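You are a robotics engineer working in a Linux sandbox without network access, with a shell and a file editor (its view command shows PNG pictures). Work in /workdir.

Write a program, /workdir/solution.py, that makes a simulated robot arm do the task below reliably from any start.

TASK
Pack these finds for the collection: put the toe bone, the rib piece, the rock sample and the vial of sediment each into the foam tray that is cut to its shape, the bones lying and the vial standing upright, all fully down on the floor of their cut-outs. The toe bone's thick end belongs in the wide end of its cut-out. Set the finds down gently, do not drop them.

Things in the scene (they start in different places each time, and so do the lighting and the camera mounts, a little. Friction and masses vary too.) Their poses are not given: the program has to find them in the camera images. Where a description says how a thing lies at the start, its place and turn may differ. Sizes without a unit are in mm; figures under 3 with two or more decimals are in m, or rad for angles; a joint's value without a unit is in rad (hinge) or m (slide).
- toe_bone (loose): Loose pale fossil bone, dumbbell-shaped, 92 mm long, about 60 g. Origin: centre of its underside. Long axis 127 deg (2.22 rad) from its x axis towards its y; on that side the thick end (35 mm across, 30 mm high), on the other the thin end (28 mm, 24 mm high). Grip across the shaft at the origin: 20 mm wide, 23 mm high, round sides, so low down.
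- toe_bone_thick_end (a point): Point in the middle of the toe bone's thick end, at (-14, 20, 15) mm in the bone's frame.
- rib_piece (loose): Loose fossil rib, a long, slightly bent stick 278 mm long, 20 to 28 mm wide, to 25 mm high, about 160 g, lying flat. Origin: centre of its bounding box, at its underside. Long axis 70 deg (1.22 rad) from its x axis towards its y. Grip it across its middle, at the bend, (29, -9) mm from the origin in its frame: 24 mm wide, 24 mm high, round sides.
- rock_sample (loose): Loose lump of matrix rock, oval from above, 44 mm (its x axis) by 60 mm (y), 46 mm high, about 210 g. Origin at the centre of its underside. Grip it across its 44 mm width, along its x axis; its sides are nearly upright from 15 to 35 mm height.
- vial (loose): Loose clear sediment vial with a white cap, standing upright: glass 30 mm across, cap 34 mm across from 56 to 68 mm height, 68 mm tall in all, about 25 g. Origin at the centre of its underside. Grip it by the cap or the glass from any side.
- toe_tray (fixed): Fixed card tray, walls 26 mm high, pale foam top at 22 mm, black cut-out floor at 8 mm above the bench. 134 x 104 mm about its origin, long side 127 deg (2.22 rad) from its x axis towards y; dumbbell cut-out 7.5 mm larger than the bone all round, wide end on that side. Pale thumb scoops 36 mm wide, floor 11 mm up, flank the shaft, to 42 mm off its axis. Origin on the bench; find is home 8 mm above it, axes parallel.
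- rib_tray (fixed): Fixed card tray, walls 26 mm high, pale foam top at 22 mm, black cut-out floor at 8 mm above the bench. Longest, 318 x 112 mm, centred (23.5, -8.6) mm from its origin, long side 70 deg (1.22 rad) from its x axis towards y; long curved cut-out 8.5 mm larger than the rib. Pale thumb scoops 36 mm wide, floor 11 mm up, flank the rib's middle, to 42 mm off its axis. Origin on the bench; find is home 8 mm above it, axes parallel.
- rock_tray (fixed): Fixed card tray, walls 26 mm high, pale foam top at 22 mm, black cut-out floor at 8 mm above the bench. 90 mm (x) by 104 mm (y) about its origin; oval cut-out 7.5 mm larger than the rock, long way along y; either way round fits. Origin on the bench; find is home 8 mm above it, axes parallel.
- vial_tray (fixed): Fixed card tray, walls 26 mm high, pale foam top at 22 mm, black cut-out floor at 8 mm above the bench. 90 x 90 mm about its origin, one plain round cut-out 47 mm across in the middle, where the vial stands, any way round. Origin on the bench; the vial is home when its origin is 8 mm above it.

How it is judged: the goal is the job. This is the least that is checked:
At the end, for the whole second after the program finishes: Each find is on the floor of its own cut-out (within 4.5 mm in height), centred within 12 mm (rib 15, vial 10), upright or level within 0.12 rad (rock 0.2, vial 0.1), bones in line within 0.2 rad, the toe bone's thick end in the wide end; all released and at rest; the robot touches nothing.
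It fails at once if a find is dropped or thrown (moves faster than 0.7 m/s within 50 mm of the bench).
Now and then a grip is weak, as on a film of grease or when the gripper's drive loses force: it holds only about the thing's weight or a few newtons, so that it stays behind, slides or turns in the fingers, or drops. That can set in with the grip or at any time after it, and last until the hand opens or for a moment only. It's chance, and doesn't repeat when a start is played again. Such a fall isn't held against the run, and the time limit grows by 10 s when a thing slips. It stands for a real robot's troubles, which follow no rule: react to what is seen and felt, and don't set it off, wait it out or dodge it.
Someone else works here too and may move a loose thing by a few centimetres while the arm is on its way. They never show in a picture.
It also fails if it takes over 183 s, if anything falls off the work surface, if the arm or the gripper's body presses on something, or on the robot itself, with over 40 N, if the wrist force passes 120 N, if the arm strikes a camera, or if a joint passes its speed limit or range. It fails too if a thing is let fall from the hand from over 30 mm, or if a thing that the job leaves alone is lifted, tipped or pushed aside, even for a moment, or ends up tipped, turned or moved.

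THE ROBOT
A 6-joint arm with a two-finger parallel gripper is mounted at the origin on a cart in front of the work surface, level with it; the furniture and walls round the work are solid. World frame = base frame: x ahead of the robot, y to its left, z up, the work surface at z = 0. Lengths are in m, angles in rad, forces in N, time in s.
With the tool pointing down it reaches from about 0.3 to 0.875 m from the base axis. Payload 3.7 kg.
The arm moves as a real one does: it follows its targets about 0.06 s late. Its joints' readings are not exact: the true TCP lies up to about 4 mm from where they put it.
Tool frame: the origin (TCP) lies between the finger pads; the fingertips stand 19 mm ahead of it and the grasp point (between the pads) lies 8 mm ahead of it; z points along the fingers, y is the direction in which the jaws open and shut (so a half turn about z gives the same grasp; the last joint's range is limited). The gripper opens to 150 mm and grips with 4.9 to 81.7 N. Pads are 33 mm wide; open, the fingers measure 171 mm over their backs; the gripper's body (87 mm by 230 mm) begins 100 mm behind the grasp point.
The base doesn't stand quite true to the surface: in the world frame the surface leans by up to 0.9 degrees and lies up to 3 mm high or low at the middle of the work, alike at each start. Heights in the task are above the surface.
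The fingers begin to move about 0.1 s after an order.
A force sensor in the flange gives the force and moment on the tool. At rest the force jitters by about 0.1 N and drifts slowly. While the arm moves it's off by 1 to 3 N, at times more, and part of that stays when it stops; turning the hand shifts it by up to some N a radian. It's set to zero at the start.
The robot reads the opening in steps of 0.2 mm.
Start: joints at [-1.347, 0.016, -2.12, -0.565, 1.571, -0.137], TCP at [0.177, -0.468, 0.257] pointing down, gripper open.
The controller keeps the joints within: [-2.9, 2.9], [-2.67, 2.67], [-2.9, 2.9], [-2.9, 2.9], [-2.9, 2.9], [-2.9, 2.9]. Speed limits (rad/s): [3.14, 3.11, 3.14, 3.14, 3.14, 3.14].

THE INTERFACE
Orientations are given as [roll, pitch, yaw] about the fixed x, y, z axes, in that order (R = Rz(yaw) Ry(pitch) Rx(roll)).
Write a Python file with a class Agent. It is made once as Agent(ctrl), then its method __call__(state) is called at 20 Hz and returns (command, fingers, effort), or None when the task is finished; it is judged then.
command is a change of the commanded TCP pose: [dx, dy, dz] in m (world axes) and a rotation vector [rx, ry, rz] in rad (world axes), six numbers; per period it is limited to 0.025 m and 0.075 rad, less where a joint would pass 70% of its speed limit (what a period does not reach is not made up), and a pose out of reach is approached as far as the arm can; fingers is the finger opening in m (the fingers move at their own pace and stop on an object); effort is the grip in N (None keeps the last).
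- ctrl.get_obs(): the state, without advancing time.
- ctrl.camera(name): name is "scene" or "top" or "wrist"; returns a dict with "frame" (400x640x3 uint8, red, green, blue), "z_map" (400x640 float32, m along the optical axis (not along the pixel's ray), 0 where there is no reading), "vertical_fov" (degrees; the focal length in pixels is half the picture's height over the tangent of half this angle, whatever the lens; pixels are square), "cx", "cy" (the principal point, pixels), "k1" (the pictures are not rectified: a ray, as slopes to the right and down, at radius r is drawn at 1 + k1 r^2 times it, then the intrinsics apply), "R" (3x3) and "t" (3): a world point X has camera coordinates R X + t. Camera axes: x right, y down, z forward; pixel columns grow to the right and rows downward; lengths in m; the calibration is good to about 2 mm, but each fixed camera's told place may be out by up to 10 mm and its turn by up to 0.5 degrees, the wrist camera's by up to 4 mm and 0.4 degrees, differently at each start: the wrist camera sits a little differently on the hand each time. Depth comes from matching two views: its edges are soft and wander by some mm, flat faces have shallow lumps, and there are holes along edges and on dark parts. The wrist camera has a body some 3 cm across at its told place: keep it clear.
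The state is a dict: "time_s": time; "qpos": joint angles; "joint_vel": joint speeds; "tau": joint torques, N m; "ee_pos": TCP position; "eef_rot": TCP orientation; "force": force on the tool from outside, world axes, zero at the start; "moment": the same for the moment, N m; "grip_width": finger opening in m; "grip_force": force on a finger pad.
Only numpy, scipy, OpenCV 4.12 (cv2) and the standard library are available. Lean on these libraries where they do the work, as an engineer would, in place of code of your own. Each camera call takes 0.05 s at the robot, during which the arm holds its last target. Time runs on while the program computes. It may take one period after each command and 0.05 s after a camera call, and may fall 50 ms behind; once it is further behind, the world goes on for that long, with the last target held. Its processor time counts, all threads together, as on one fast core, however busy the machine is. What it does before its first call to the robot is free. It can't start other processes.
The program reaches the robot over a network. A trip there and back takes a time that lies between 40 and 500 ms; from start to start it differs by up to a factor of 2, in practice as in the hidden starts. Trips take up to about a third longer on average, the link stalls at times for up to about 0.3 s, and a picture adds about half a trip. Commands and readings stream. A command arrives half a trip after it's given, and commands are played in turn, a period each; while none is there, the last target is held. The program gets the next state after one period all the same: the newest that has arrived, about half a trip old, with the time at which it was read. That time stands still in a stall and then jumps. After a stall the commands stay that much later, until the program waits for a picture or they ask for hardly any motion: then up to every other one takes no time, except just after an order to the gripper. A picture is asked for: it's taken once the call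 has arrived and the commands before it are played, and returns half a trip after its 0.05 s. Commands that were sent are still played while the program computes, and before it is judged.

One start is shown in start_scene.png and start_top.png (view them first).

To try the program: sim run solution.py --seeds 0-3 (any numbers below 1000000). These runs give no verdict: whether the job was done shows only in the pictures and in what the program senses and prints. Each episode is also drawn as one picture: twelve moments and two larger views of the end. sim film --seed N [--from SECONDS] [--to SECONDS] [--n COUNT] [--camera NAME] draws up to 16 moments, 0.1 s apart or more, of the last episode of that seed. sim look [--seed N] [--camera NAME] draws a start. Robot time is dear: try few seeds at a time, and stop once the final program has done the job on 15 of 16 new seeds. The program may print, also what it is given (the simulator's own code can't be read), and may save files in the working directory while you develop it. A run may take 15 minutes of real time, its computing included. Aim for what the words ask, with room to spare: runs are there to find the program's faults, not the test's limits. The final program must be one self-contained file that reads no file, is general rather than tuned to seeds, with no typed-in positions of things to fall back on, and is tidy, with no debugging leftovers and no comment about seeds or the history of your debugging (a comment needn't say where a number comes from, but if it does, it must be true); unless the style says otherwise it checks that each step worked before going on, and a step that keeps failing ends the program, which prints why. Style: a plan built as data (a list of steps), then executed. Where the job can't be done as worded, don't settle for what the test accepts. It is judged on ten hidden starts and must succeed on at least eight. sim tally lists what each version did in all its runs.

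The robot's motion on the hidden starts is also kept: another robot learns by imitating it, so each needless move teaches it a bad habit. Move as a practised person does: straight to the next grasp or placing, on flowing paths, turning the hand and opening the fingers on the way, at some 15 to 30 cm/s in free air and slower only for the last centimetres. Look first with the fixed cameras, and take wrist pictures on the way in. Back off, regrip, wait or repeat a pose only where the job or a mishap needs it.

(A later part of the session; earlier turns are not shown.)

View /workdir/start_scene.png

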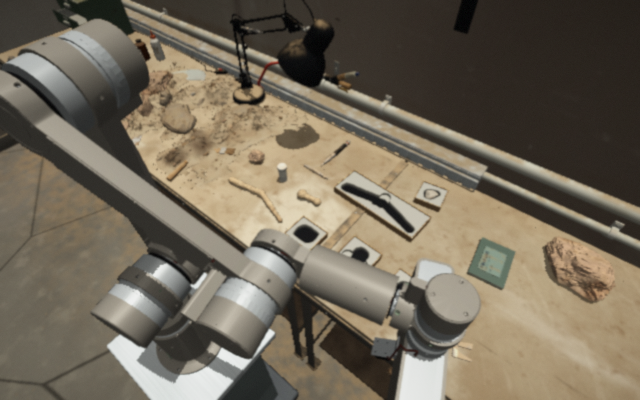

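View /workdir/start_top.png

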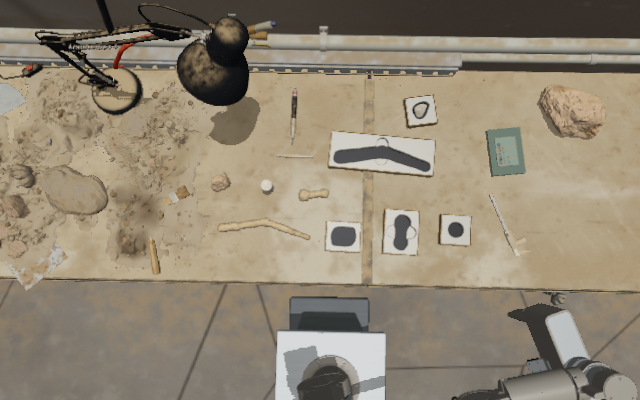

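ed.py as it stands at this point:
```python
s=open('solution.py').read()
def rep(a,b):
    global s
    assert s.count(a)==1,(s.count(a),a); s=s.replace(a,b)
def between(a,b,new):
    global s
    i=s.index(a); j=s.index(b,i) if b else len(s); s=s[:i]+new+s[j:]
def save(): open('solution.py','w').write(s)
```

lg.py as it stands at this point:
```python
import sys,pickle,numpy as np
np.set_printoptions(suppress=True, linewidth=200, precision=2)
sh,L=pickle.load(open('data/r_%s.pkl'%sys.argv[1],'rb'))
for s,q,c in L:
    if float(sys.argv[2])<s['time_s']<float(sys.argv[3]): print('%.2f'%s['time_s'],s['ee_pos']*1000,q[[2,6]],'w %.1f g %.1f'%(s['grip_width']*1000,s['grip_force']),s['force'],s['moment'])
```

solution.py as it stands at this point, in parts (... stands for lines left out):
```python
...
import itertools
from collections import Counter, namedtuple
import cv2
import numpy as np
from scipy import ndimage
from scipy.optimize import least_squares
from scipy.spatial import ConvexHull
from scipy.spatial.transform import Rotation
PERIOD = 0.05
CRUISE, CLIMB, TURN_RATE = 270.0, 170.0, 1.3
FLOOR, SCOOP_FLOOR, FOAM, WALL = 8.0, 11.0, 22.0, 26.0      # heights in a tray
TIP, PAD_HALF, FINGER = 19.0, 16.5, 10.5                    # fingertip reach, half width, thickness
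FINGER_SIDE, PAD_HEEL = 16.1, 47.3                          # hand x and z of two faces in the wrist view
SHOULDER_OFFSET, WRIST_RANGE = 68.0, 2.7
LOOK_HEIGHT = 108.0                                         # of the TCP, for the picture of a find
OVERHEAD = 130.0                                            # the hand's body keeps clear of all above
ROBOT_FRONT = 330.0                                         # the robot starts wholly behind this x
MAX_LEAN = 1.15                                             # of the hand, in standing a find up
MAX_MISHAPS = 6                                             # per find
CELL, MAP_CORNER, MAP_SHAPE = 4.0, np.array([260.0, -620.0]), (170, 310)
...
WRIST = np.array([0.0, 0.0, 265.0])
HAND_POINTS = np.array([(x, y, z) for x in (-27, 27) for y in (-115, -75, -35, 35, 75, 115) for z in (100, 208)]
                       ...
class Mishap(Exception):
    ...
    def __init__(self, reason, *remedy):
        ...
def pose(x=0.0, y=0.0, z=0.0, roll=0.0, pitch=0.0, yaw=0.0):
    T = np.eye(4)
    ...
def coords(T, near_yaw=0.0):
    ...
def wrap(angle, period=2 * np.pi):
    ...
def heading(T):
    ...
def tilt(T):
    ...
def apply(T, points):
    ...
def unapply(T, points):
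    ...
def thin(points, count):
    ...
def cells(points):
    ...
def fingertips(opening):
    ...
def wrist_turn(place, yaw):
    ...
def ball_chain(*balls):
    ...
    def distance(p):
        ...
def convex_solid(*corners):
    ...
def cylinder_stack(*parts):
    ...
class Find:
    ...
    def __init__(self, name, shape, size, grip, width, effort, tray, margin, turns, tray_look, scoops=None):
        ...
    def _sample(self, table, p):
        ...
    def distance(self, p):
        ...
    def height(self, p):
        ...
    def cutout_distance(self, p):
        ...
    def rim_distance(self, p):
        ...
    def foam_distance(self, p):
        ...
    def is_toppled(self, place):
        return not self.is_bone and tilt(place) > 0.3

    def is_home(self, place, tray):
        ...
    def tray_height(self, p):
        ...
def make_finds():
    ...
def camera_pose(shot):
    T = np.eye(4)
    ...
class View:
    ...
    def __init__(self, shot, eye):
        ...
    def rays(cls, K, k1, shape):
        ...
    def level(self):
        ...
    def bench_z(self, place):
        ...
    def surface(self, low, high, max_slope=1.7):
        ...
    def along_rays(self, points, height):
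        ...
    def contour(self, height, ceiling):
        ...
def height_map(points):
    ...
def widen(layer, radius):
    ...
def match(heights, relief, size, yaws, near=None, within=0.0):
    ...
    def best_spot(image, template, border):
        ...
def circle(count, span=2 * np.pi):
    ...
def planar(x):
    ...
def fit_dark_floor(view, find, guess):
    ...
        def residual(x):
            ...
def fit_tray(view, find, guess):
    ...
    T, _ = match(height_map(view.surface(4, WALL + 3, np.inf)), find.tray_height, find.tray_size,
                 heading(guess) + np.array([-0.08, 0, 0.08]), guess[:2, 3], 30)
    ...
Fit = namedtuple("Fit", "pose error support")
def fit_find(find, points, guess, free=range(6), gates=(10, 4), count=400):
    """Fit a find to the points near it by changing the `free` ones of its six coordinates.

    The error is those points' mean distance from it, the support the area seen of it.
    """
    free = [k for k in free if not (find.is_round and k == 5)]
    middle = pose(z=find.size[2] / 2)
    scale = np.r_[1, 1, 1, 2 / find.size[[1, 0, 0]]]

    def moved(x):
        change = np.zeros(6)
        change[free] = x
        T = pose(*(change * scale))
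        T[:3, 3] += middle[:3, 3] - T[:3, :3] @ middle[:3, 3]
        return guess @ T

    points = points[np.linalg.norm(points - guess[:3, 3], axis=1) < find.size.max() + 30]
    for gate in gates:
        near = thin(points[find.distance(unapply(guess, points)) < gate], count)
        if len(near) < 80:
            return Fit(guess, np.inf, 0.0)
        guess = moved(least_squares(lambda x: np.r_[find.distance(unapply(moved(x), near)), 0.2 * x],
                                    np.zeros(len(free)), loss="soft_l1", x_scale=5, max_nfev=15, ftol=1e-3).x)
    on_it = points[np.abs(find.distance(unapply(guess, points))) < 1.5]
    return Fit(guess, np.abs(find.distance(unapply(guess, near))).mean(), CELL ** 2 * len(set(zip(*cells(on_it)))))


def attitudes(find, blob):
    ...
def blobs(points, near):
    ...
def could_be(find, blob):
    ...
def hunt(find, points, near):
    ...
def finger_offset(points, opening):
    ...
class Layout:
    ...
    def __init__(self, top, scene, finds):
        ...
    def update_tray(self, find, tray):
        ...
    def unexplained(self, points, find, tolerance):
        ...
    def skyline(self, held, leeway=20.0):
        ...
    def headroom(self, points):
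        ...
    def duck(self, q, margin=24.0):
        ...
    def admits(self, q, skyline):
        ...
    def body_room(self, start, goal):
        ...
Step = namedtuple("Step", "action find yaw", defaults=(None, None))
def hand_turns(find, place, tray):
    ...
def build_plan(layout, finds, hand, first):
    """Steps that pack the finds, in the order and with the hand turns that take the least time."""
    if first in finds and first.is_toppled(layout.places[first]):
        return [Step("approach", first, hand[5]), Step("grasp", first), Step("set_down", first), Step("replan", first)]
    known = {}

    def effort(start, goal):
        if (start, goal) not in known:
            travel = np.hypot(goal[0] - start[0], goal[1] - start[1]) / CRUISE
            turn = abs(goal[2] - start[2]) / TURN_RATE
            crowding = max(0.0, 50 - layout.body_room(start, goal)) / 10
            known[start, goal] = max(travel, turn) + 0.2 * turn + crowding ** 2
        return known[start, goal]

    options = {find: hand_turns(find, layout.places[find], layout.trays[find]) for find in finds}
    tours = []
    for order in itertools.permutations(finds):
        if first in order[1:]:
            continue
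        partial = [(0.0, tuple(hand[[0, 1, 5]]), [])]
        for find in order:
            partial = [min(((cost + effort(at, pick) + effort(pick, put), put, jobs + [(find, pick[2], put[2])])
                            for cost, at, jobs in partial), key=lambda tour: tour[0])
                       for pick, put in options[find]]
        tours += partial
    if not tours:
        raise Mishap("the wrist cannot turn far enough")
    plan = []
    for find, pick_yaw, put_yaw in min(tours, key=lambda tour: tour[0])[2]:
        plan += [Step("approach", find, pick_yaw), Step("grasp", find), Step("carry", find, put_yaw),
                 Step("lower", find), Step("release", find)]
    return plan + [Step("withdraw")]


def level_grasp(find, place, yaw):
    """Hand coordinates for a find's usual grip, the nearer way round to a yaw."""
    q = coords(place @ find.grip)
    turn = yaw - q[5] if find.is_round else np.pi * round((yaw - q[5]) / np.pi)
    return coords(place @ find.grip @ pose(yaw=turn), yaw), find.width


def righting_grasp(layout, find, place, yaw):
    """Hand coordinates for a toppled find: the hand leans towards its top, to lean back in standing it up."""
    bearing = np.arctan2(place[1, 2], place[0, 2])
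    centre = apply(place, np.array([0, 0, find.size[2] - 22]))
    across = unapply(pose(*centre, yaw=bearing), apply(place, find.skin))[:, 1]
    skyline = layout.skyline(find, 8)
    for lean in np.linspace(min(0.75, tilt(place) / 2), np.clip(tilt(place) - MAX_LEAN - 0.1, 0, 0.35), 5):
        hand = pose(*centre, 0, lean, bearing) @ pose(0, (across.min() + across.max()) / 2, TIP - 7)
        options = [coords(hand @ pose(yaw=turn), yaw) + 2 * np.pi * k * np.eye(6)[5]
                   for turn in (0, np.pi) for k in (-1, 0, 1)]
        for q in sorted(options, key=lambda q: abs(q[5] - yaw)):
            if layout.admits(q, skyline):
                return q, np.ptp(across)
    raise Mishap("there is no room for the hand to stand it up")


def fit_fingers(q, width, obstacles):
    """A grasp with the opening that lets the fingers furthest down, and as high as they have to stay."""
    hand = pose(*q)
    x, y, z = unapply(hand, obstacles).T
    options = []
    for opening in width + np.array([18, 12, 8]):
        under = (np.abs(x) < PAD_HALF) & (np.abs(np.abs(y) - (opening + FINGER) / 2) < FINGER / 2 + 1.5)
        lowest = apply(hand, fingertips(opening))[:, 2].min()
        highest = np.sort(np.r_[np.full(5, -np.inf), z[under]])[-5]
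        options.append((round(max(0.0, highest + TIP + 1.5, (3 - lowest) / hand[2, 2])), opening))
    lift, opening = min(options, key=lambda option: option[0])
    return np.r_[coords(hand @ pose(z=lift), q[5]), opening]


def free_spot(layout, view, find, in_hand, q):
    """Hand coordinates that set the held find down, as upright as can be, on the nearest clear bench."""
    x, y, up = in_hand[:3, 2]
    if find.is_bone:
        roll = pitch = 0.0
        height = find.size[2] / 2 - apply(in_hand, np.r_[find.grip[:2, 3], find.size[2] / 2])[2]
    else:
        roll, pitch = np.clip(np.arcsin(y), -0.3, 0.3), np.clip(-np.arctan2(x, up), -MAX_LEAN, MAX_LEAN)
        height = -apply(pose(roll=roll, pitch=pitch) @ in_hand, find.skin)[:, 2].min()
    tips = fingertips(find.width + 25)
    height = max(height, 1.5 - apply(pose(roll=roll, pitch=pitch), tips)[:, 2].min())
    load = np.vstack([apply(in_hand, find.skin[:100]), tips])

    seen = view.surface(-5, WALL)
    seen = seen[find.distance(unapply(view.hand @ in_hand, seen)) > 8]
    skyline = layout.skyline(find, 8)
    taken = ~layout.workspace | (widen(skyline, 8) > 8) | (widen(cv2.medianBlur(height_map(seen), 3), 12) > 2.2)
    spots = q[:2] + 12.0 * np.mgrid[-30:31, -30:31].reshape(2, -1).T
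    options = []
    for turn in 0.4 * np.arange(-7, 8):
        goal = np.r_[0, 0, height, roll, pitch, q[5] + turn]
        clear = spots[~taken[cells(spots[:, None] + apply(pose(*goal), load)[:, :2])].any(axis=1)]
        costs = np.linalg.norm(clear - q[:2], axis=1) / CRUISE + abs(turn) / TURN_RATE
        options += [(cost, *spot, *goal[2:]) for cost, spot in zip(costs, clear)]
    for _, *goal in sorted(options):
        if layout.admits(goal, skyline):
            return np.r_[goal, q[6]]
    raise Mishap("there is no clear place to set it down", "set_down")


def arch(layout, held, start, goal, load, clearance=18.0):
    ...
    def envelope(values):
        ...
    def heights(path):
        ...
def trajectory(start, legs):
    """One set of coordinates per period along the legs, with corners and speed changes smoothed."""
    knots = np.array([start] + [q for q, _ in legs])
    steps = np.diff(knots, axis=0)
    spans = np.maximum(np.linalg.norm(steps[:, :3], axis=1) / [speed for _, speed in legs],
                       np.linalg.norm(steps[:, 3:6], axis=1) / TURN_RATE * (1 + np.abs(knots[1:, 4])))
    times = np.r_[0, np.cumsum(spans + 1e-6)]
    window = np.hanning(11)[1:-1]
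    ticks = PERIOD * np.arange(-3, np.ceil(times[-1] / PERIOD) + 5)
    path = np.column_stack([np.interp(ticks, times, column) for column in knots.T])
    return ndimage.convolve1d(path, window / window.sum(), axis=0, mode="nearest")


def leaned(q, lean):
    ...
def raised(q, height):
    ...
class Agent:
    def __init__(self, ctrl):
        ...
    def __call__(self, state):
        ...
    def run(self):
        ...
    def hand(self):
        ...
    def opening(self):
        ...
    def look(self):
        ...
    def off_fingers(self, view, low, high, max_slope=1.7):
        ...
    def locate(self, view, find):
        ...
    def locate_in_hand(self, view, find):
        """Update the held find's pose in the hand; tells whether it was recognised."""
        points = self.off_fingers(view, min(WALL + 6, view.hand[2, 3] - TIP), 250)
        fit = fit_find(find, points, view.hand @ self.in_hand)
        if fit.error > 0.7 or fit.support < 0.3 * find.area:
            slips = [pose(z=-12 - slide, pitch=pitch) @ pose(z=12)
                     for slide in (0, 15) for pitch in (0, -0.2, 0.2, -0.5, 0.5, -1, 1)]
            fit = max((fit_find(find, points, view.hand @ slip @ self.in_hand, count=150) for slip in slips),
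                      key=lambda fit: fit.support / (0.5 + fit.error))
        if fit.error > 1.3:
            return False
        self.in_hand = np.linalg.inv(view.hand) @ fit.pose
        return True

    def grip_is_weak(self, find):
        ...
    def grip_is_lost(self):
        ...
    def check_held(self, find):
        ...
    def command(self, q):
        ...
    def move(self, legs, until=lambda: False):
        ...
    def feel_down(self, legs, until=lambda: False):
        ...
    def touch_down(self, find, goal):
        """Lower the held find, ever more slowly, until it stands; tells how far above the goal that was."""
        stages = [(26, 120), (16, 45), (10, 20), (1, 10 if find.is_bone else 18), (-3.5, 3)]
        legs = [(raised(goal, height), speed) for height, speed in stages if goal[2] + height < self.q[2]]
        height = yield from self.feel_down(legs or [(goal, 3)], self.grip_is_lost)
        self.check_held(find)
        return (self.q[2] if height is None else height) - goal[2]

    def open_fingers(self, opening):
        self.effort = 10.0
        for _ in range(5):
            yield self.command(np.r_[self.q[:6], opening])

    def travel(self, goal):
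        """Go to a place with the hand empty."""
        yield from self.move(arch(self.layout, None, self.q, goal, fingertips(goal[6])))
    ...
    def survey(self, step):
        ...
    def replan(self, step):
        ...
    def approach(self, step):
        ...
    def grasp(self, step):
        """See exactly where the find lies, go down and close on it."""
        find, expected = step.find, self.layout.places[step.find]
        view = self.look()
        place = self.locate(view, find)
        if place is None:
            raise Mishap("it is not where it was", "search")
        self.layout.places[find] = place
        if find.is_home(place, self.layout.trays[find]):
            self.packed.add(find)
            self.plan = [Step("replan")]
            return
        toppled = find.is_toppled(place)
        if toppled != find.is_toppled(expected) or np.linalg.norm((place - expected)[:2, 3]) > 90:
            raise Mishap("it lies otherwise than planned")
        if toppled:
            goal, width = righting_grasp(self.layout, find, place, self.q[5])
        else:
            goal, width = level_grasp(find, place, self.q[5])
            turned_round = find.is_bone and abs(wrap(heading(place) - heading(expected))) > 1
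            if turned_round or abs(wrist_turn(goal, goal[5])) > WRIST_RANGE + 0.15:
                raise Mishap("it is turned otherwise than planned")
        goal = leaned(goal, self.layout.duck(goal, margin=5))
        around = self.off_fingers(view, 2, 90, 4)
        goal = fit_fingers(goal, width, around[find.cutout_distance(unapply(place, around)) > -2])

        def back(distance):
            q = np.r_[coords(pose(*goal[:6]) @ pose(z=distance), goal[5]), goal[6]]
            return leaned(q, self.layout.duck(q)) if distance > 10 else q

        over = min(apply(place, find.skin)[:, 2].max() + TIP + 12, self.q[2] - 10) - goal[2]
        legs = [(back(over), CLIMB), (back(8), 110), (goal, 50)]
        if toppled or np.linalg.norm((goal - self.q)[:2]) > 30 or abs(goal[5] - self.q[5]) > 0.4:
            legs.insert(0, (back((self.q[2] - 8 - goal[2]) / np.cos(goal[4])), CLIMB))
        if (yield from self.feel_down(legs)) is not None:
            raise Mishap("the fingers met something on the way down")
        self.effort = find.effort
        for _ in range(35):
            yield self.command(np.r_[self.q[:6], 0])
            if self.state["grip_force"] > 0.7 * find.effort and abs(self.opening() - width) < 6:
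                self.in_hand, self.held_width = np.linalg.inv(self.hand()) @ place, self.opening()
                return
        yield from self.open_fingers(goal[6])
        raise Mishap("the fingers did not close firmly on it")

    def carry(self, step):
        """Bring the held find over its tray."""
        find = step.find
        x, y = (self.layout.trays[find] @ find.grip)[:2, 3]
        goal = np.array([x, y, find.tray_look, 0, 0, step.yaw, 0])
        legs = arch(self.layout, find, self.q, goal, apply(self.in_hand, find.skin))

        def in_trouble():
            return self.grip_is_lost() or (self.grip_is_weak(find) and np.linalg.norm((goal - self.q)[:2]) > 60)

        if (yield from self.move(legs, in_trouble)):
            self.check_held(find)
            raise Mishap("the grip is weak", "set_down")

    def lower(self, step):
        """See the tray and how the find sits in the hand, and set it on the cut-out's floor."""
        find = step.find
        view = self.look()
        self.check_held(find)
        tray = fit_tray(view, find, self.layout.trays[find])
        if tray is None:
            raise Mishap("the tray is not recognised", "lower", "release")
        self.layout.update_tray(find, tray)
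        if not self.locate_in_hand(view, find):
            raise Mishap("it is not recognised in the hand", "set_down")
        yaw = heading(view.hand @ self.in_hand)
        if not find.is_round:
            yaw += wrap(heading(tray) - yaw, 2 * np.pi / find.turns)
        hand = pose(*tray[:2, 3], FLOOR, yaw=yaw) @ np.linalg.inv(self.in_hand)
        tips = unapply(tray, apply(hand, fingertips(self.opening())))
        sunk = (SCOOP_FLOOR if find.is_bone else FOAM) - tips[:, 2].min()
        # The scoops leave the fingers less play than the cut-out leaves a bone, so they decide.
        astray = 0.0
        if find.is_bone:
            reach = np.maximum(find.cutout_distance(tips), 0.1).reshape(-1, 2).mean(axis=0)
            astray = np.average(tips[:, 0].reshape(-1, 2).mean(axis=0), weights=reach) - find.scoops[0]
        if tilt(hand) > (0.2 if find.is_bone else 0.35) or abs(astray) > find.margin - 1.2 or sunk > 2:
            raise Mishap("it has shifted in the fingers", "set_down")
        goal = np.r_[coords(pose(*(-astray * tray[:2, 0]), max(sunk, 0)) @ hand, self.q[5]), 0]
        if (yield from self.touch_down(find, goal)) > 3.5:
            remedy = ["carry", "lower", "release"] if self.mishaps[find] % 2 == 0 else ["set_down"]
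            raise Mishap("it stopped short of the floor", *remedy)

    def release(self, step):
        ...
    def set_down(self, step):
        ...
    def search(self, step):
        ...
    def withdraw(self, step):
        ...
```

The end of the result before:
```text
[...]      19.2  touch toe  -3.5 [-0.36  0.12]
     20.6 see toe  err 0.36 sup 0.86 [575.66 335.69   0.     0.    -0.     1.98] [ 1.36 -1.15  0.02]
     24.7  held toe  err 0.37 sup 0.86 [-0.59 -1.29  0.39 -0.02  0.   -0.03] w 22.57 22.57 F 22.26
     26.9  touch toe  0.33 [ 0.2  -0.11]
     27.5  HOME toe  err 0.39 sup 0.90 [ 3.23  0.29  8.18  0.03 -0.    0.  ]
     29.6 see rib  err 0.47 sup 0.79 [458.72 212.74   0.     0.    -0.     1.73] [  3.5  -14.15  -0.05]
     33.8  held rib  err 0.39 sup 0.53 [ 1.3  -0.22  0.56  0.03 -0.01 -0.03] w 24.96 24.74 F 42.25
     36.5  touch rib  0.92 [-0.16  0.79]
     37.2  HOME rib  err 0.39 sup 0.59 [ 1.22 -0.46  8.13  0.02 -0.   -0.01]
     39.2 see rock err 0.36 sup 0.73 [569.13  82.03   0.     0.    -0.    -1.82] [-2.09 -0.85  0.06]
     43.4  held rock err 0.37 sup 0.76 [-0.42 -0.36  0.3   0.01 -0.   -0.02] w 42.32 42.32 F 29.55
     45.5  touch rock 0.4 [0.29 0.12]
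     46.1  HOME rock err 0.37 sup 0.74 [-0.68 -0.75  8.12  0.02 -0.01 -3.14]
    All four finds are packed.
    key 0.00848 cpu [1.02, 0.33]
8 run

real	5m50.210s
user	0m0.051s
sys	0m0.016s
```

```bash
cd /workdir; cat > e5.py <<'E'
from ed import *
rep('''    on_it = points[''','''    if find.is_round and tilt(guess) < 0.2:
        # Seen from above, a flat cap is placed by its outline alone.
        p = unapply(guess, points)
        cap = p[(np.abs(p[:, 2] - find.size[2]) < 1.5) & (np.hypot(p[:, 0], p[:, 1]) < find.width / 2 + 3), :2]
        if len(cap) > 200:
            guess = guess @ pose(*cv2.minEnclosingCircle(cap.astype(np.float32))[0])
    on_it = points[''')
save()
E
python3 e5.py; cat > stage.py <<'E'

Plain = Agent
class Agent(Plain):
    done = set()
    def carry(s, step):
        f = step.find
        if f.is_bone or f.name in s.done or f.name[:3] not in STAGE:
            yield from super().carry(step); return
        s.done.add(f.name)
        rng = np.random.default_rng(int(s.q[0]))
        yield from s.move(arch(s.layout, f, s.q, raised(s.q, 50), apply(s.in_hand, f.skin)))
        v = s.look(); s.locate_in_hand(v, f)
        g = free_spot(s.layout, v, f, pose(pitch=rng.choice([-1.15, 1.15])) @ s.in_hand, s.q)
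        load = np.vstack([apply(s.in_hand, f.skin), fingertips(s.opening())])
        g[2] = 3 - apply(pose(0, 0, 0, *g[3:6]), load)[:, 2].min()
        yield from s.move(arch(s.layout, f, s.q, raised(g, 15), load))
        yield from s.feel_down([(g, 12)])
        yield from s.open_fingers(s.opening() + 25)
        p = s.hand() @ s.in_hand
        s.layout.places[f] = pose(*(p[:2, 3] + rng.normal(0, SPREAD, 2)), yaw=heading(p))
        raise Mishap('STAGED')
    def touch_down(s, f, goal):
        if f.is_bone and f.name not in s.done and f.name[:3] in STAGE:
            s.done.add(f.name)
            g = goal + ([14, 12, 21, 0, 0, .22, 0] if f.size[0] > 100 else [8, 22, 20, 0, 0, .7, 0])
            yield from s.feel_down([(raised(g, 10), 60), (g, 15)])
            yield from s.open_fingers(s.opening() + 25)
            p = s.hand() @ s.in_hand
            s.layout.places[f] = pose(*p[:2, 3], yaw=heading(p))
            raise Mishap('STAGED')
        return (yield from super().touch_down(f, goal))
E
(cat solution.py devtail.py stage.py; echo "STAGE=('via','toe','rib');SPREAD=20") > st.py; sim run st.py --seeds 3,7
```

```text
seed 3: ran (75.06 s, 2.13 s of it while the program computed)
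  peaks (forces smoothed over 0.04 s; joint_speed as a share of its limit): {'wrist_N': 26.44, 'joint_speed': 0.7}; upsets: ['toe_bone was moved 25 mm at 3.9 s']
  printed:
      5.6 see rock err 0.39 sup 0.63 [575.97 327.27   0.     0.    -0.    -1.81] [-0.03  7.27 -3.06]
     10.2  held rock err 0.31 sup 0.61 [-0.33  0.51 -0.12  0.01  0.   -0.01] w 42.32 42.32 F 28.0
     12.2  touch rock 0.1 [-0.27 -0.13]
     12.9  HOME rock err 0.33 sup 0.65 [-0.47 -0.66  8.    0.01 -0.02 -3.12]
     15.6 see rib  err 0.51 sup 0.78 [471.02 220.69   0.     0.    -0.     1.59] [3.12 2.26 0.02]
     19.7  held rib  err 0.48 sup 0.66 [ 1.19 -1.77  0.01  0.01 -0.   -0.04] w 25.82 24.74 F 41.48
    21.6 s, lower (rib piece): STAGED
     22.6 see rib  err 0.47 sup 0.74 [ 680.49 -131.02   18.08   -0.06    0.07    1.81] [-1.2  -0.72 -0.08]
     25.6  held rib  err 0.45 sup 0.66 [ 0.21 -3.04 -0.46 -0.14 -0.   -0.05] w 24.96 24.74 F 39.99
     28.1  touch rib  -0.32 [-0.29 -0.05]
     28.8  HOME rib  err 0.48 sup 0.67 [-0.47 -0.52  7.93 -0.01 -0.   -0.  ]
     31.1 see toe  err 0.40 sup 0.83 [571.57 225.81   0.     0.    -0.     1.21] [-12.32  19.37  -0.16]
     34.8  held toe  err 0.39 sup 0.83 [ 0.44 -0.28  0.11  0.03 -0.01 -0.01] w 22.57 22.35 F 22.92
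    36.8 s, lower (toe bone): STAGED
     37.9 see toe  err 0.41 sup 0.81 [456.51   0.06  18.02   0.18  -0.24   0.75] [-1.    0.91 -0.01]
     41.4  held toe  err 0.38 sup 0.83 [-0.47  1.05 -0.12  0.1  -0.02 -0.  ] w 23.65 23.0 F 22.96
     43.5  touch toe  0.53 [0.08 0.08]
     44.1  HOME toe  err 0.39 sup 0.86 [ 2.8  -0.13  8.2   0.08 -0.    0.01]
     45.9 see vial err 0.41 sup 0.89 [583.26  86.43   0.     0.    -0.     0.  ] [-0.63 -4.01  0.  ]
     48.5  held vial err 0.22 sup 0.99 [0.4  0.12 0.36 0.   0.01 0.  ] w 32.98 32.98 F 15.0
    52.5 s, carry (vial): STAGED
     55.0 see vial err 0.27 sup 1.86 [525.21  87.26  14.51  -0.01   1.53  -0.02] [-23.59  34.14  -0.02]
    55.0 s, grasp (vial): it lies otherwise than planned
     56.2 see vial err 0.25 sup 1.90 [524.45  86.93  14.72  -0.03   1.53  -0.02] [-0.76 -0.33 -0.  ]
     59.4  held vial err inf sup 0.00 [ 0.2  -0.81  0.9   0.02 -0.    0.  ] w 33.64 34.07 F 0.57
     63.4  touch vial 0.4 [ 0.42 -0.41]
     65.6 see vial err 0.43 sup 0.87 [592.71  84.84   0.     0.    -0.    -0.  ] [ 0.65 -0.98  0.  ]
     70.0  held vial err 0.22 sup 0.98 [-0.1   0.33  0.34  0.01  0.    0.  ] w 32.98 32.98 F 15.0
     72.0  touch vial 0.25 [ 0.23 -0.09]
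     72.7  HOME vial err 0.20 sup 0.99 [-1.19  0.17  8.32  0.    0.   -1.63]
    All four finds are packed.
    key 0.01484 cpu [0.99, 0.54, 0.33, 0.49, 0.34, 0.33, 0.64]
seed 7: ran (40.38 s, 2.02 s of it while the program computed)
  peaks (forces smoothed over 0.04 s; joint_speed as a share of its limit): {'wrist_N': 4.01, 'joint_speed': 0.7}
  printed:
      4.9 see rib  err 0.46 sup 0.74 [418.57 208.91   0.     0.    -0.    -1.93] [ 2.57  4.91 -0.04]
      9.6  held rib  err 0.42 sup 0.48 [-0.74 -2.86 -4.11 -0.2   0.06 -0.  ] w 25.82 24.09 F 39.56
    9.6 s, lower (rib piece): it has shifted in the fingers
      9.9  held rib  err 0.40 sup 0.49 [-0.02  0.1  -0.05 -0.01  0.    0.  ] w 25.82 24.09 F 39.56
    13.6 s, set_down (rib piece): STAGED
     14.7 see rib  err 0.47 sup 0.68 [622.31 122.53   4.94   0.7    0.12   1.72] [-4.37 -2.55  0.03]
    18.3 s, grasp (rib piece): the fingers did not close firmly on it
     19.9 see rib  err 0.48 sup 0.71 [622.33 122.64   4.85   0.69   0.12   1.72] [ 0.03  0.11 -0.  ]
    23.5 s, grasp (rib piece): the fingers did not close firmly on it
     25.0 see rib  err 0.48 sup 0.70 [622.01 122.28   4.97   0.7    0.12   1.72] [-0.32 -0.35 -0.  ]
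    28.6 s, grasp (rib piece): the fingers did not close firmly on it
     30.1 see rib  err 0.50 sup 0.70 [622.02 122.3    4.87   0.69   0.13   1.72] [0.01 0.02 0.  ]
    33.8 s, grasp (rib piece): the fingers did not close firmly on it
     35.2 see rib  err 0.49 sup 0.70 [620.31 122.46   4.9    0.7    0.12   1.72] [-1.71  0.16  0.  ]
    38.9 s, grasp (rib piece): the fingers did not close firmly on it
    Stopped, as grasp (rib piece) does not succeed.
    key -0.00501 cpu [0.99, 0.43, 0.47, 0.51, 0.45, 0.47, 0.43]
seed 3 drawn, picture: /workdir/pics/film_31_3.png
seed 7 drawn, picture: /workdir/pics/film_31_7.png
2 run
```

```bash
cd /workdir; cat > shots.py <<'E'
import sys,pickle,numpy as np,cv2
ims=[]
for a in sys.argv[1:]:
    k,t=a.split(':');sh,L=pickle.load(open('data/r_%s.pkl'%k,'rb'))
    ims.append(min(sh,key=lambda s:abs(s[2]['time_s']-float(t)))[1]['frame'][...,::-1])
while len(ims)%3: ims.append(ims[0]*0)
cv2.imwrite('pics/a.png',np.vstack([np.hstack(ims[i:i+3]) for i in range(0,len(ims),3)]))
E
python3 shots.py 0.01484:56.2 0.01484:59.4 0.01484:37.9 -0.00501:9.6 -0.00501:14.7 -0.00501:19.9; python3 lg.py -0.00501 6.3 9.5|awk 'NR%2'; echo; python3 lg.py -0.00501 16.3 17.6|awk 'NR%2'; echo; python3 lg.py 0.01484 58.7 61|awk 'NR%2'
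```

View /workdir/pics/a.png

```text
6.37 [413.11 209.57  25.92] [25.  0.] w 42.1 g 0.0 [-6.   -0.52  0.47] [0.03 0.15 0.06]
6.47 [413.09 209.59  25.93] [25.  0.] w 32.3 g 0.0 [-6.12 -0.89  0.76] [0.02 0.15 0.08]
6.56 [413.1  209.58  25.95] [25.94  0.  ] w 24.7 g 41.8 [-5.78 -0.29  0.31] [0.16 0.12 0.08]
6.67 [413.09 209.59  25.95] [31.64  0.  ] w 24.7 g 41.8 [-5.82 -0.61  0.3 ] [0.11 0.1  0.06]
6.78 [413.11 209.58  25.95] [43.76  0.  ] w 24.7 g 41.8 [-6.04 -0.75  0.22] [0.12 0.11 0.07]
6.86 [413.03 209.56  26.02] [57.87  0.  ] w 24.7 g 41.8 [-5.18 -0.45 -0.26] [0.11 0.05 0.09]
6.97 [411.65 208.13  28.58] [69.11  0.  ] w 24.7 g 41.8 [-7.14 -0.11 -2.23] [0.15 0.23 0.07]
7.03 [412.9  205.2   34.66] [77.14  0.  ] w 24.7 g 41.8 [-8.14  1.23 -2.71] [0.16 0.24 0.09]
7.17 [423.39 192.81  54.65] [82.64  0.  ] w 24.7 g 41.8 [-6.69  0.15 -2.05] [0.15 0.2  0.09]
7.25 [433.22 181.31  66.63] [85.92  0.  ] w 24.7 g 41.8 [-6.2  -0.24 -0.81] [0.09 0.15 0.08]
7.35 [444.9  166.12  76.53] [88.09  0.  ] w 24.7 g 41.8 [-4.1   2.04 -1.84] [0.1  0.12 0.07]
7.46 [456.89 149.53  83.16] [89.96  0.  ] w 24.7 g 41.8 [-5.6   0.56 -1.96] [0.1  0.13 0.07]
7.57 [468.9  133.1   87.14] [91.67  0.  ] w 25.2 g 19.4 [-4.78  1.25  0.11] [0.06 0.14 0.07]
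7.66 [478.96 119.21  89.26] [93.24  0.  ] w 24.1 g 39.6 [-4.55  2.94 -2.59] [0.11 0.12 0.07]
7.77 [491.25 102.86  91.99] [94.68  0.  ] w 24.1 g 39.6 [-3.37  1.47 -1.62] [0.11 0.06 0.06]
7.87 [502.43  87.74  93.92] [96.  0.] w 24.1 g 39.6 [-3.01  3.02 -0.81] [0.09 0.07 0.06]
7.97 [514.52  71.39  95.78] [97.19  0.  ] w 24.1 g 39.6 [-4.09  1.8   0.33] [0.1  0.04 0.05]
8.07 [524.75  57.55  97.23] [98.26  0.  ] w 24.1 g 39.6 [-4.29  2.72 -1.19] [0.09 0.04 0.04]
8.17 [535.95  42.46  98.74] [99.19  0.  ] w 24.1 g 39.6 [-4.24  2.31 -3.1 ] [0.08 0.05 0.03]
8.27 [547.12  27.37 100.1 ] [99.99  0.  ] w 24.1 g 39.6 [-1.5   1.51 -1.38] [0.09 0.02 0.03]
8.34 [555.51  16.05 101.04] [100.62   0.  ] w 24.1 g 39.6 [-1.1   1.64 -3.3 ] [0.08 0.   0.03]
8.47 [569.49  -2.83 102.46] [101.07   0.  ] w 24.1 g 39.6 [-1.3   2.86 -1.78] [ 0.07 -0.01  0.03]
8.57 [581.61 -19.17 103.51] [101.29   0.  ] w 24.1 g 39.6 [-0.92  2.31 -1.09] [0.05 0.   0.01]
8.67 [591.88 -33.01 104.26] [101.2   0. ] w 24.1 g 39.6 [-0.29  1.43 -1.19] [ 0.03 -0.01  0.02]
8.75 [601.2  -45.58 104.8 ] [100.46   0.  ] w 24.1 g 39.6 [-0.81  0.33 -1.57] [0.03 0.   0.01]
8.87 [614.28 -63.23 105.35] [98.64  0.  ] w 24.1 g 39.6 [ 0.37  0.65 -2.13] [ 0.01 -0.02  0.02]
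8.97 [626.41 -79.58 105.46] [96.49  0.  ] w 24.1 g 39.6 [ 0.61  0.9  -1.27] [ 0.   -0.02 -0.01]
9.05 [634.86 -90.9  105.25] [95.24  0.  ] w 24.1 g 39.6 [ 0.29  0.17 -2.29] [-0.01 -0.02 -0.02]
9.17 [ 647.57 -107.96  103.86] [95.  0.] w 24.1 g 39.6 [ 2.45 -1.32 -3.27] [-0.1  -0.07 -0.  ]

16.34 [652.23 133.52  42.66] [36.25  0.  ] w 32.1 g 0.0 [ 0.72 -1.08 -2.78] [ 0.23 -0.66  0.01]
16.43 [650.39 132.99  39.94] [36.25  0.  ] w 32.1 g 0.0 [ 1.25 -0.74 -2.58] [ 0.23 -0.71  0.03]
16.52 [649.82 132.87  39.08] [36.25  0.  ] w 32.1 g 0.0 [ 1.48 -0.34 -2.28] [ 0.24 -0.69  0.03]
16.64 [650.23 132.91  39.41] [36.25  0.  ] w 32.1 g 0.0 [ 1.02 -0.3  -2.39] [ 0.23 -0.67  0.03]
16.73 [650.31 132.92  39.53] [36.25  0.  ] w 27.1 g 0.0 [ 0.91 -0.43 -2.54] [ 0.23 -0.7   0.02]
16.83 [650.35 132.9   39.54] [36.25  0.  ] w 11.5 g 0.0 [ 1.45 -0.35 -2.51] [ 0.23 -0.7   0.03]
16.94 [650.44 132.92  39.58] [36.25  0.  ] w 1.3 g 0.0 [ 0.81 -0.5  -2.36] [ 0.21 -0.68  0.02]
17.04 [650.62 132.81  39.68] [36.25  0.  ] w 0.4 g 0.0 [ 1.08 -0.72 -2.57] [ 0.23 -0.69  0.02]
17.14 [650.72 132.68  39.73] [36.25  0.  ] w 0.4 g 0.0 [ 1.18 -0.86 -2.53] [ 0.24 -0.68  0.02]
17.24 [650.75 132.65  39.74] [36.25  0.  ] w 0.4 g 0.0 [ 1.04 -0.38 -2.52] [ 0.24 -0.69  0.04]
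17.34 [650.79 132.63  39.76] [36.25  0.  ] w 0.4 g 0.0 [ 0.99 -0.52 -2.52] [ 0.23 -0.69  0.01]
17.43 [650.8  132.64  39.77] [36.25  0.  ] w 0.4 g 0.0 [ 0.99 -0.69 -2.48] [ 0.23 -0.69  0.02]
17.54 [650.8  132.64  39.76] [36.25  0.  ] w 0.4 g 0.0 [ 1.12 -0.79 -2.43] [ 0.23 -0.69  0.03]

58.72 [581.26  86.68  31.14] [28.13  0.  ] w 52.1 g 0.0 [-2.1  -0.11  0.49] [ 0.05 -0.74  0.  ]
58.83 [581.52  86.69  31.11] [28.13  0.  ] w 52.1 g 0.0 [-2.16  0.44  0.11] [ 0.03 -0.74  0.  ]
58.93 [581.53  86.7   31.1 ] [28.13  0.  ] w 43.6 g 0.0 [-2.01  0.34  0.41] [ 0.05 -0.74 -0.01]
59.03 [581.54  86.79  31.1 ] [28.58  0.  ] w 33.6 g 15.0 [-1.8  -0.11  0.06] [ 0.04 -0.75  0.01]
59.84 [581.34  87.11  31.02] [31.11  0.  ] w 34.1 g 0.6 [-1.83  0.13  0.27] [ 0.05 -0.75  0.01]
59.94 [581.33  87.11  31.01] [38.58  0.  ] w 34.1 g 0.6 [-1.77  0.2   0.43] [ 0.06 -0.75  0.  ]
60.02 [581.34  87.12  31.01] [48.54  0.  ] w 34.1 g 0.6 [-1.76  0.1   0.39] [ 0.05 -0.75 -0.  ]
60.14 [581.31  87.09  32.44] [56.23  0.  ] w 34.1 g 0.6 [-1.38  0.66 -0.39] [ 0.05 -0.83  0.02]
60.24 [581.16  87.23  38.63] [60.99  0.  ] w 33.6 g 15.0 [-2.63  0.76 -2.36] [ 0.04 -0.84  0.01]
60.33 [582.09  87.47  47.07] [65.04  0.  ] w 33.6 g 15.0 [-1.04  0.15 -1.74] [ 0.05 -0.78  0.02]
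60.43 [582.73  87.63  57.58] [69.04  0.  ] w 33.6 g 15.0 [-2.06  0.53 -0.06] [ 0.05 -0.67 -0.01]
60.51 [582.35  87.72  62.5 ] [72.86  0.  ] w 33.6 g 15.0 [-1.89  0.26 -0.39] [ 0.05 -0.6   0.  ]
60.64 [581.55  87.8   68.25] [76.33  0.  ] w 33.6 g 15.0 [-2.11  0.39 -1.88] [ 0.05 -0.49 -0.  ]
60.71 [581.54  87.85  70.95] [79.06  0.  ] w 33.6 g 15.0 [-1.7  -0.42 -1.12] [ 0.04 -0.41 -0.01]
60.83 [580.28  87.92  75.28] [80.86  0.  ] w 33.6 g 15.0 [-2.56 -0.01 -1.68] [ 0.04 -0.22 -0.01]
60.89 [582.52  87.94  78.11] [81.96  0.  ] w 33.6 g 15.0 [-0.8  -0.06 -0.25] [ 0.05 -0.31  0.02]
```

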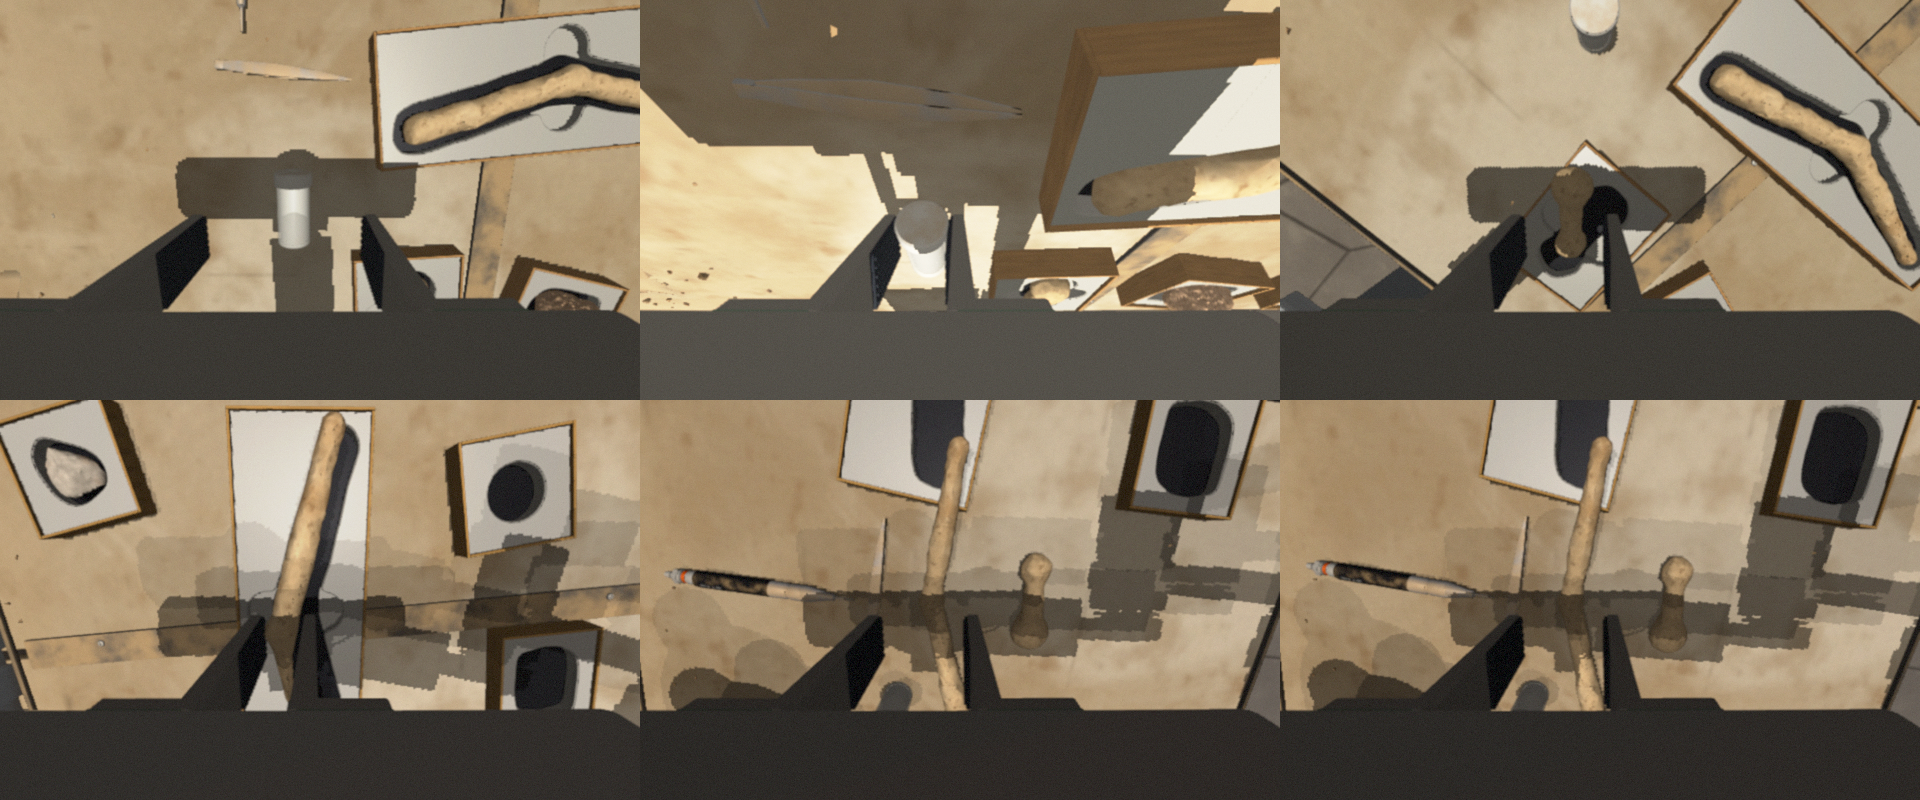

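```bash
cd /workdir; cat > e6.py <<'E'
from ed import *
rep('''        return not self.is_bone and tilt(place) > 0.3
''','''        """Whether it has to be set down afresh before it can be gripped as usual."""
        return (abs(coords(place)[3]) if self.is_bone else tilt(place)) > 0.3
''')
between("    q = coords(place @ find.grip)\n","def righting_grasp",'''    middle = find.size[2] / 2
    q = coords(place @ pose(*find.grip[:2, 3], middle))
    if find.is_bone:
        q[3] = 0.0      # a round shaft is gripped from above however it has rolled
    turn = yaw - q[5] if find.is_round else np.pi * round((yaw - q[5]) / np.pi)
    return coords(pose(*q) @ pose(z=find.grip[2, 3] - middle, yaw=turn), yaw), find.width


''')
rep('''        if toppled:
            goal, width''','''        if toppled and not find.is_bone:
            goal, width''')
rep('''        return [Step("approach", first, hand[5]), Step''','''        yaw = hand[5]
        if first.is_bone:
            yaw = min((pick[2] for pick, _ in hand_turns(first, layout.places[first], layout.places[first])),
                      key=lambda option: abs(option - hand[5]))
        return [Step("approach", first, yaw), Step''')
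between("    options = []\n    for turn in 0.4","def arch(",'''    least, best = np.inf, None
    for turn in sorted(0.4 * np.arange(-7, 8), key=abs):
        attitude = np.r_[height, roll, pitch, q[5] + turn, q[6]]
        costs = np.linalg.norm(spots - q[:2], axis=1) / CRUISE + abs(turn) / TURN_RATE
        better = np.argsort(costs)[:np.count_nonzero(costs < least)]
        footprints = spots[better, None] + apply(pose(0, 0, *attitude[:4]), load)[:, :2]
        for k in better[~taken[cells(footprints)].any(axis=1)]:
            if layout.admits(np.r_[spots[k], attitude], skyline):
                least, best = costs[k], np.r_[spots[k], attitude]
                break
    if best is None:
        raise Mishap("there is no clear place to set it down", "set_down")
    return best


''')
rep("np.linalg.norm(steps[:, 3:6], axis=1) / TURN_RATE * (1 + np.abs(knots[1:, 4])))",
    "np.linalg.norm(steps[:, 3:6] * (1.6, 1.6, 1), axis=1) / TURN_RATE * (1 + knots[1:, 4] ** 2))")
rep('''        fit = fit_find(find, points, view.hand @ self.in_hand)
        if fit.error > 0.7''','''        fit = fit_find(find, points, view.hand @ self.in_hand, free=(0, 1, 2, 4, 5))
        rolled = fit_find(find, points, fit.pose)
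        if rolled.error < 0.85 * fit.error:     # a roll shows only faintly, so it has to show clearly
            fit = rolled
        if fit.error > 0.7''')
rep("if tilt(hand) > (0.2 if find.is_bone else 0.35) or abs(astray) > find.margin - 1.2 or sunk > 2:",
    "jams = find.is_bone and abs(coords(hand)[4]) > 0.15\n        if jams or tilt(hand) > 0.33 or abs(astray) > find.margin - 1.2 or sunk > 2:")
between("    def touch_down(","        legs = [(raised(goal, height)",'''    def touch_down(self, find, goal, floor):
        """Lower the held find, ever more slowly, until it stands; tells how far above the goal that was."""
        sag = max(0.0, floor - 2 - apply(pose(*goal[:6]) @ self.in_hand, find.skin)[:, 2].min())
        stages = [(sag + 26, 120), (sag + 16, 45), (10, 20), (1.5, 10 if find.is_bone else 18), (-3.5, 3)]
''')
rep("self.touch_down(find, goal)) > 3.5","self.touch_down(find, goal, FLOOR)) > 3.5")
rep('''            self.check_held(find)
        yield from self.touch_down(find, goal)
''','''            self.check_held(find)
            if abs(goal[4]) > 0.3:
                self.look()
        yield from self.touch_down(find, goal, 0.0)
''')
between("        self.effort = find.effort\n","    def carry(",'''        for _ in range(2):
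            yield from self.close_fingers(find.effort)
            on_it = abs(self.opening() - width) < 6
            if on_it and self.state["grip_force"] > 0.7 * find.effort:
                self.in_hand, self.held_width = np.linalg.inv(self.hand()) @ place, self.opening()
                return
            yield from self.open_fingers(goal[6], periods=14)
            if not on_it:
                break
        raise Mishap("the fingers did not close firmly on it")

''')
rep('''    def open_fingers(self, opening):
        self.effort = 10.0
        for _ in range(5):''','''    def close_fingers(self, effort):
        """Close until the grip is firm or the fingers have come to rest."""
        self.effort, start, resting = effort, self.q[6], 0
        for _ in range(40):
            before = self.opening()
            yield self.command(np.r_[self.q[:6], 0])
            resting += not self.stale and before - 0.3 < self.opening() < start - 2
            if resting > 3 or (self.state["grip_force"] > 0.7 * effort and self.opening() < start - 2):
                return

    def open_fingers(self, opening, periods=5):
        self.effort = 10.0
        for _ in range(periods):''')
save()
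E
python3 e6.py; sed -i 's/def touch_down(s, f, goal)/def touch_down(s, f, goal, fl)/; s/touch_down(f, goal)/touch_down(f, goal, fl)/; s/if f.is_bone and f.name not in s.done and/if fl and f.is_bone and f.name not in s.done and/' devtail.py stage.py
sed -i 's/\[14, 12, 21, 0, 0, .22, 0\] if f.size\[0\] > 100 else \[8, 22, 20, 0, 0, .7, 0\]/RIB if f.size[0] > 100 else TOE/' stage.py
(cat solution.py devtail.py stage.py; echo "STAGE=('roc','toe','rib');SPREAD=20;RIB=[-25,270,12,0,0,.1,0];TOE=[0,0,5,.4,0,0,0]") > st.py; sim run st.py --seeds 7,10 | grep -v drawn
```

```text
seed 7: ran (73.73 s, 1.91 s of it while the program computed)
  peaks (forces smoothed over 0.04 s; joint_speed as a share of its limit): {'wrist_N': 19.86, 'joint_speed': 0.41}
  printed:
      4.9 see rib  err 0.46 sup 0.73 [418.43 209.09   0.     0.    -0.    -1.93] [ 2.43  5.09 -0.04]
      9.6  held rib  err 0.42 sup 0.53 [ 1.04 -0.38  0.07  0.   -0.   -0.04] w 25.82 24.74 F 41.52
    15.7 s, lower (rib piece): STAGED
     16.7 see rib  err 0.46 sup 0.72 [629.82 139.52   0.     0.    -0.     1.52] [ 4.03 -1.8  -0.04]
     20.6  held rib  err 0.39 sup 0.51 [ 0.65 -1.13  0.08  0.   -0.   -0.04] w 25.82 24.74 F 41.85
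     23.6  touch rib  -0.07 [0.2  0.22]
     24.3  HOME rib  err 0.39 sup 0.58 [ 0.8   0.25  8.04  0.02 -0.   -0.  ]
     26.6 see vial err 0.31 sup 0.92 [660.17 229.26   0.     0.    -0.     0.  ] [ 0.23 -5.61  0.  ]
     30.9  held vial err 0.23 sup 0.98 [ 0.67 -1.04  0.44  0.   -0.01  0.  ] w 32.98 32.98 F 15.0
     32.9  touch vial 0.32 [-0.01  0.36]
     33.5  HOME vial err 0.19 sup 0.99 [ 0.56  0.28  8.36  0.   -0.   -1.67]
     36.8 see rock err 0.41 sup 0.54 [500.97 414.99   0.     0.    -0.     2.05] [1.03 0.11 0.16]
     39.3  held rock err 1.52 sup 0.14 [ -0.86  11.82 -30.99   1.33   0.82  -0.02] w 42.1 0.43 F 0.0
    42.7 s, carry (rock sample): STAGED
     44.4 see rock err inf sup 0.00 None None
    44.4 s, grasp (rock sample): it is not where it was
     45.5 see rock err 1.05 sup 0.41 None None
     54.3 see rock err 0.42 sup 0.69 [505.83 414.51   0.     0.    -0.     2.22] [4.27 2.56 2.22]
     59.3  held rock err 0.38 sup 0.65 [ 1.65 -0.16 -0.34 -0.   -0.01  0.01] w 42.1 42.1 F 27.9
     61.5  touch rock -0.06 [0.1  0.14]
     62.2  HOME rock err 0.37 sup 0.62 [-0.14  0.04  7.98  0.01 -0.01  0.  ]
     63.9 see toe  err 0.37 sup 0.81 [539.08 111.95   0.     0.    -0.     1.65] [ 3.14 -2.93  0.01]
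     68.2  held toe  err 0.36 sup 0.76 [-0.68 -0.24 -0.18  0.   -0.01 -0.  ] w 23.44 23.44 F 22.94
    70.0 s, lower (toe bone): STAGED
     71.5 see toe  err 0.38 sup 0.88 [ 543.46 -369.23    7.93   -0.      0.     -0.17] [ 1.02  3.35 -0.01]
    All four finds are packed.
    key -0.00501 cpu [1.05, 0.47, 0.99, 0.48]
seed 10: stopped at 74.51 s: the arm or the gripper's body pressed on something with over 40 N (arm forearm on bench_main_c0) (74.51 s, 2.89 s of it while the program computed)
  peaks (forces smoothed over 0.04 s; joint_speed as a share of its limit): {'wrist_N': 25.67, 'joint_speed': 0.58}
  printed:
      4.6 see toe  err 0.40 sup 0.87 [552.81  64.93   0.     0.    -0.    -1.19] [ 0.81 -7.07 -0.1 ]
      8.6  held toe  err 0.39 sup 0.79 [-0.09  0.23 -0.3   0.   -0.02  0.01] w 23.44 23.44 F 22.95
    10.5 s, lower (toe bone): STAGED
     12.1 see toe  err 0.40 sup 0.86 [ 461.62 -165.83   11.24    0.58   -0.02    0.1 ] [1.29 2.84 0.01]
    12.1 s, grasp (toe bone): it lies otherwise than planned
     13.2 see toe  err 0.41 sup 0.83 [ 461.5  -168.89    9.75    0.3    -0.      0.1 ] [-0.12 -3.06 -0.  ]
    13.2 s, grasp (toe bone): it lies otherwise than planned
     14.2 see toe  err 0.39 sup 0.84 [ 461.53 -166.63   10.71    0.49   -0.02    0.11] [0.03 2.26 0.  ]
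    14.2 s, grasp (toe bone): it lies otherwise than planned
     15.2 see toe  err 0.41 sup 0.82 [ 461.47 -166.98   10.5     0.46   -0.01    0.1 ] [-0.06 -0.35 -0.  ]
     17.2  held toe  err 1.89 sup 0.29 [-0.42 -2.33  0.26 -0.14  0.01  0.01] w 23.22 23.22 F 21.81
     20.5  touch toe  1.97 [ 0.16 -0.72]
     21.9 see toe  err 0.40 sup 0.79 [ 365.27 -277.65    0.      0.     -0.      0.12] [0.09 0.38 0.  ]
     24.9  held toe  err 0.37 sup 0.80 [-0.16 -0.52 -0.28  0.   -0.02 -0.01] w 23.22 23.22 F 22.91
     27.5  touch toe  -0.11 [ 0.15 -0.01]
     28.2  HOME toe  err 0.39 sup 0.88 [ 2.51 -0.17  8.05  0.02 -0.    0.01]
     31.1 see vial err 0.30 sup 0.94 [556.67 286.62   0.     0.    -0.     0.  ] [ 0.14 -4.53  0.  ]
     34.9  held vial err 0.20 sup 0.98 [ 0.72 -0.75  0.08  0.    0.    0.  ] w 32.98 32.98 F 15.0
     36.9  touch vial 0.06 [0.08 0.26]
     37.4  HOME vial err 0.22 sup 0.99 [ 0.48 -0.02  8.2   0.   -0.01 -1.54]
     39.4 see rib  err 0.43 sup 0.76 [400.33 180.3    0.     0.    -0.    -1.39] [-0.2   1.15 -0.03]
     44.2  held rib  err 0.47 sup 0.68 [ 1.46 -1.32 -0.23  0.   -0.01 -0.03] w 24.96 24.74 F 41.36
    50.2 s, lower (rib piece): STAGED
     51.1 see rib  err 0.46 sup 0.74 [605.49 104.25   3.04   0.57   0.09   1.78] [-5.47 -2.    0.01]
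    51.1 s, grasp (rib piece): it lies otherwise than planned
     52.2 see rib  err 0.45 sup 0.73 [605.66 104.26   3.05   0.57   0.09   1.78] [0.16 0.01 0.  ]
     54.4  held rib  err 0.49 sup 0.65 [ 0.78 -1.51  0.77  0.   -0.02 -0.03] w 24.74 24.52 F 41.06
     58.1  touch rib  -1.69 [-0.45 -0.27]
     59.5 see rib  err 0.40 sup 0.77 [596.45 153.36   0.     0.    -0.     1.74] [ 1.37 -1.53 -0.01]
     63.2  held rib  err 0.44 sup 0.68 [ 1.36 -1.96 -0.25  0.   -0.   -0.03] w 24.96 24.74 F 41.39
     66.3  touch rib  -0.36 [ 0.21 -0.43]
     66.8  HOME rib  err 0.49 sup 0.68 [ 1.46 -0.47  7.91 -0.   -0.   -0.01]
     69.4 see rock err 0.40 sup 0.73 [635.23 277.33   0.     0.    -0.     1.07] [-1.29 -1.82  0.13]
     72.3  held rock err 0.37 sup 0.84 [ 0.47 -0.88 -0.39  0.   -0.01 -0.01] w 42.53 42.53 F 29.89
2 run
```

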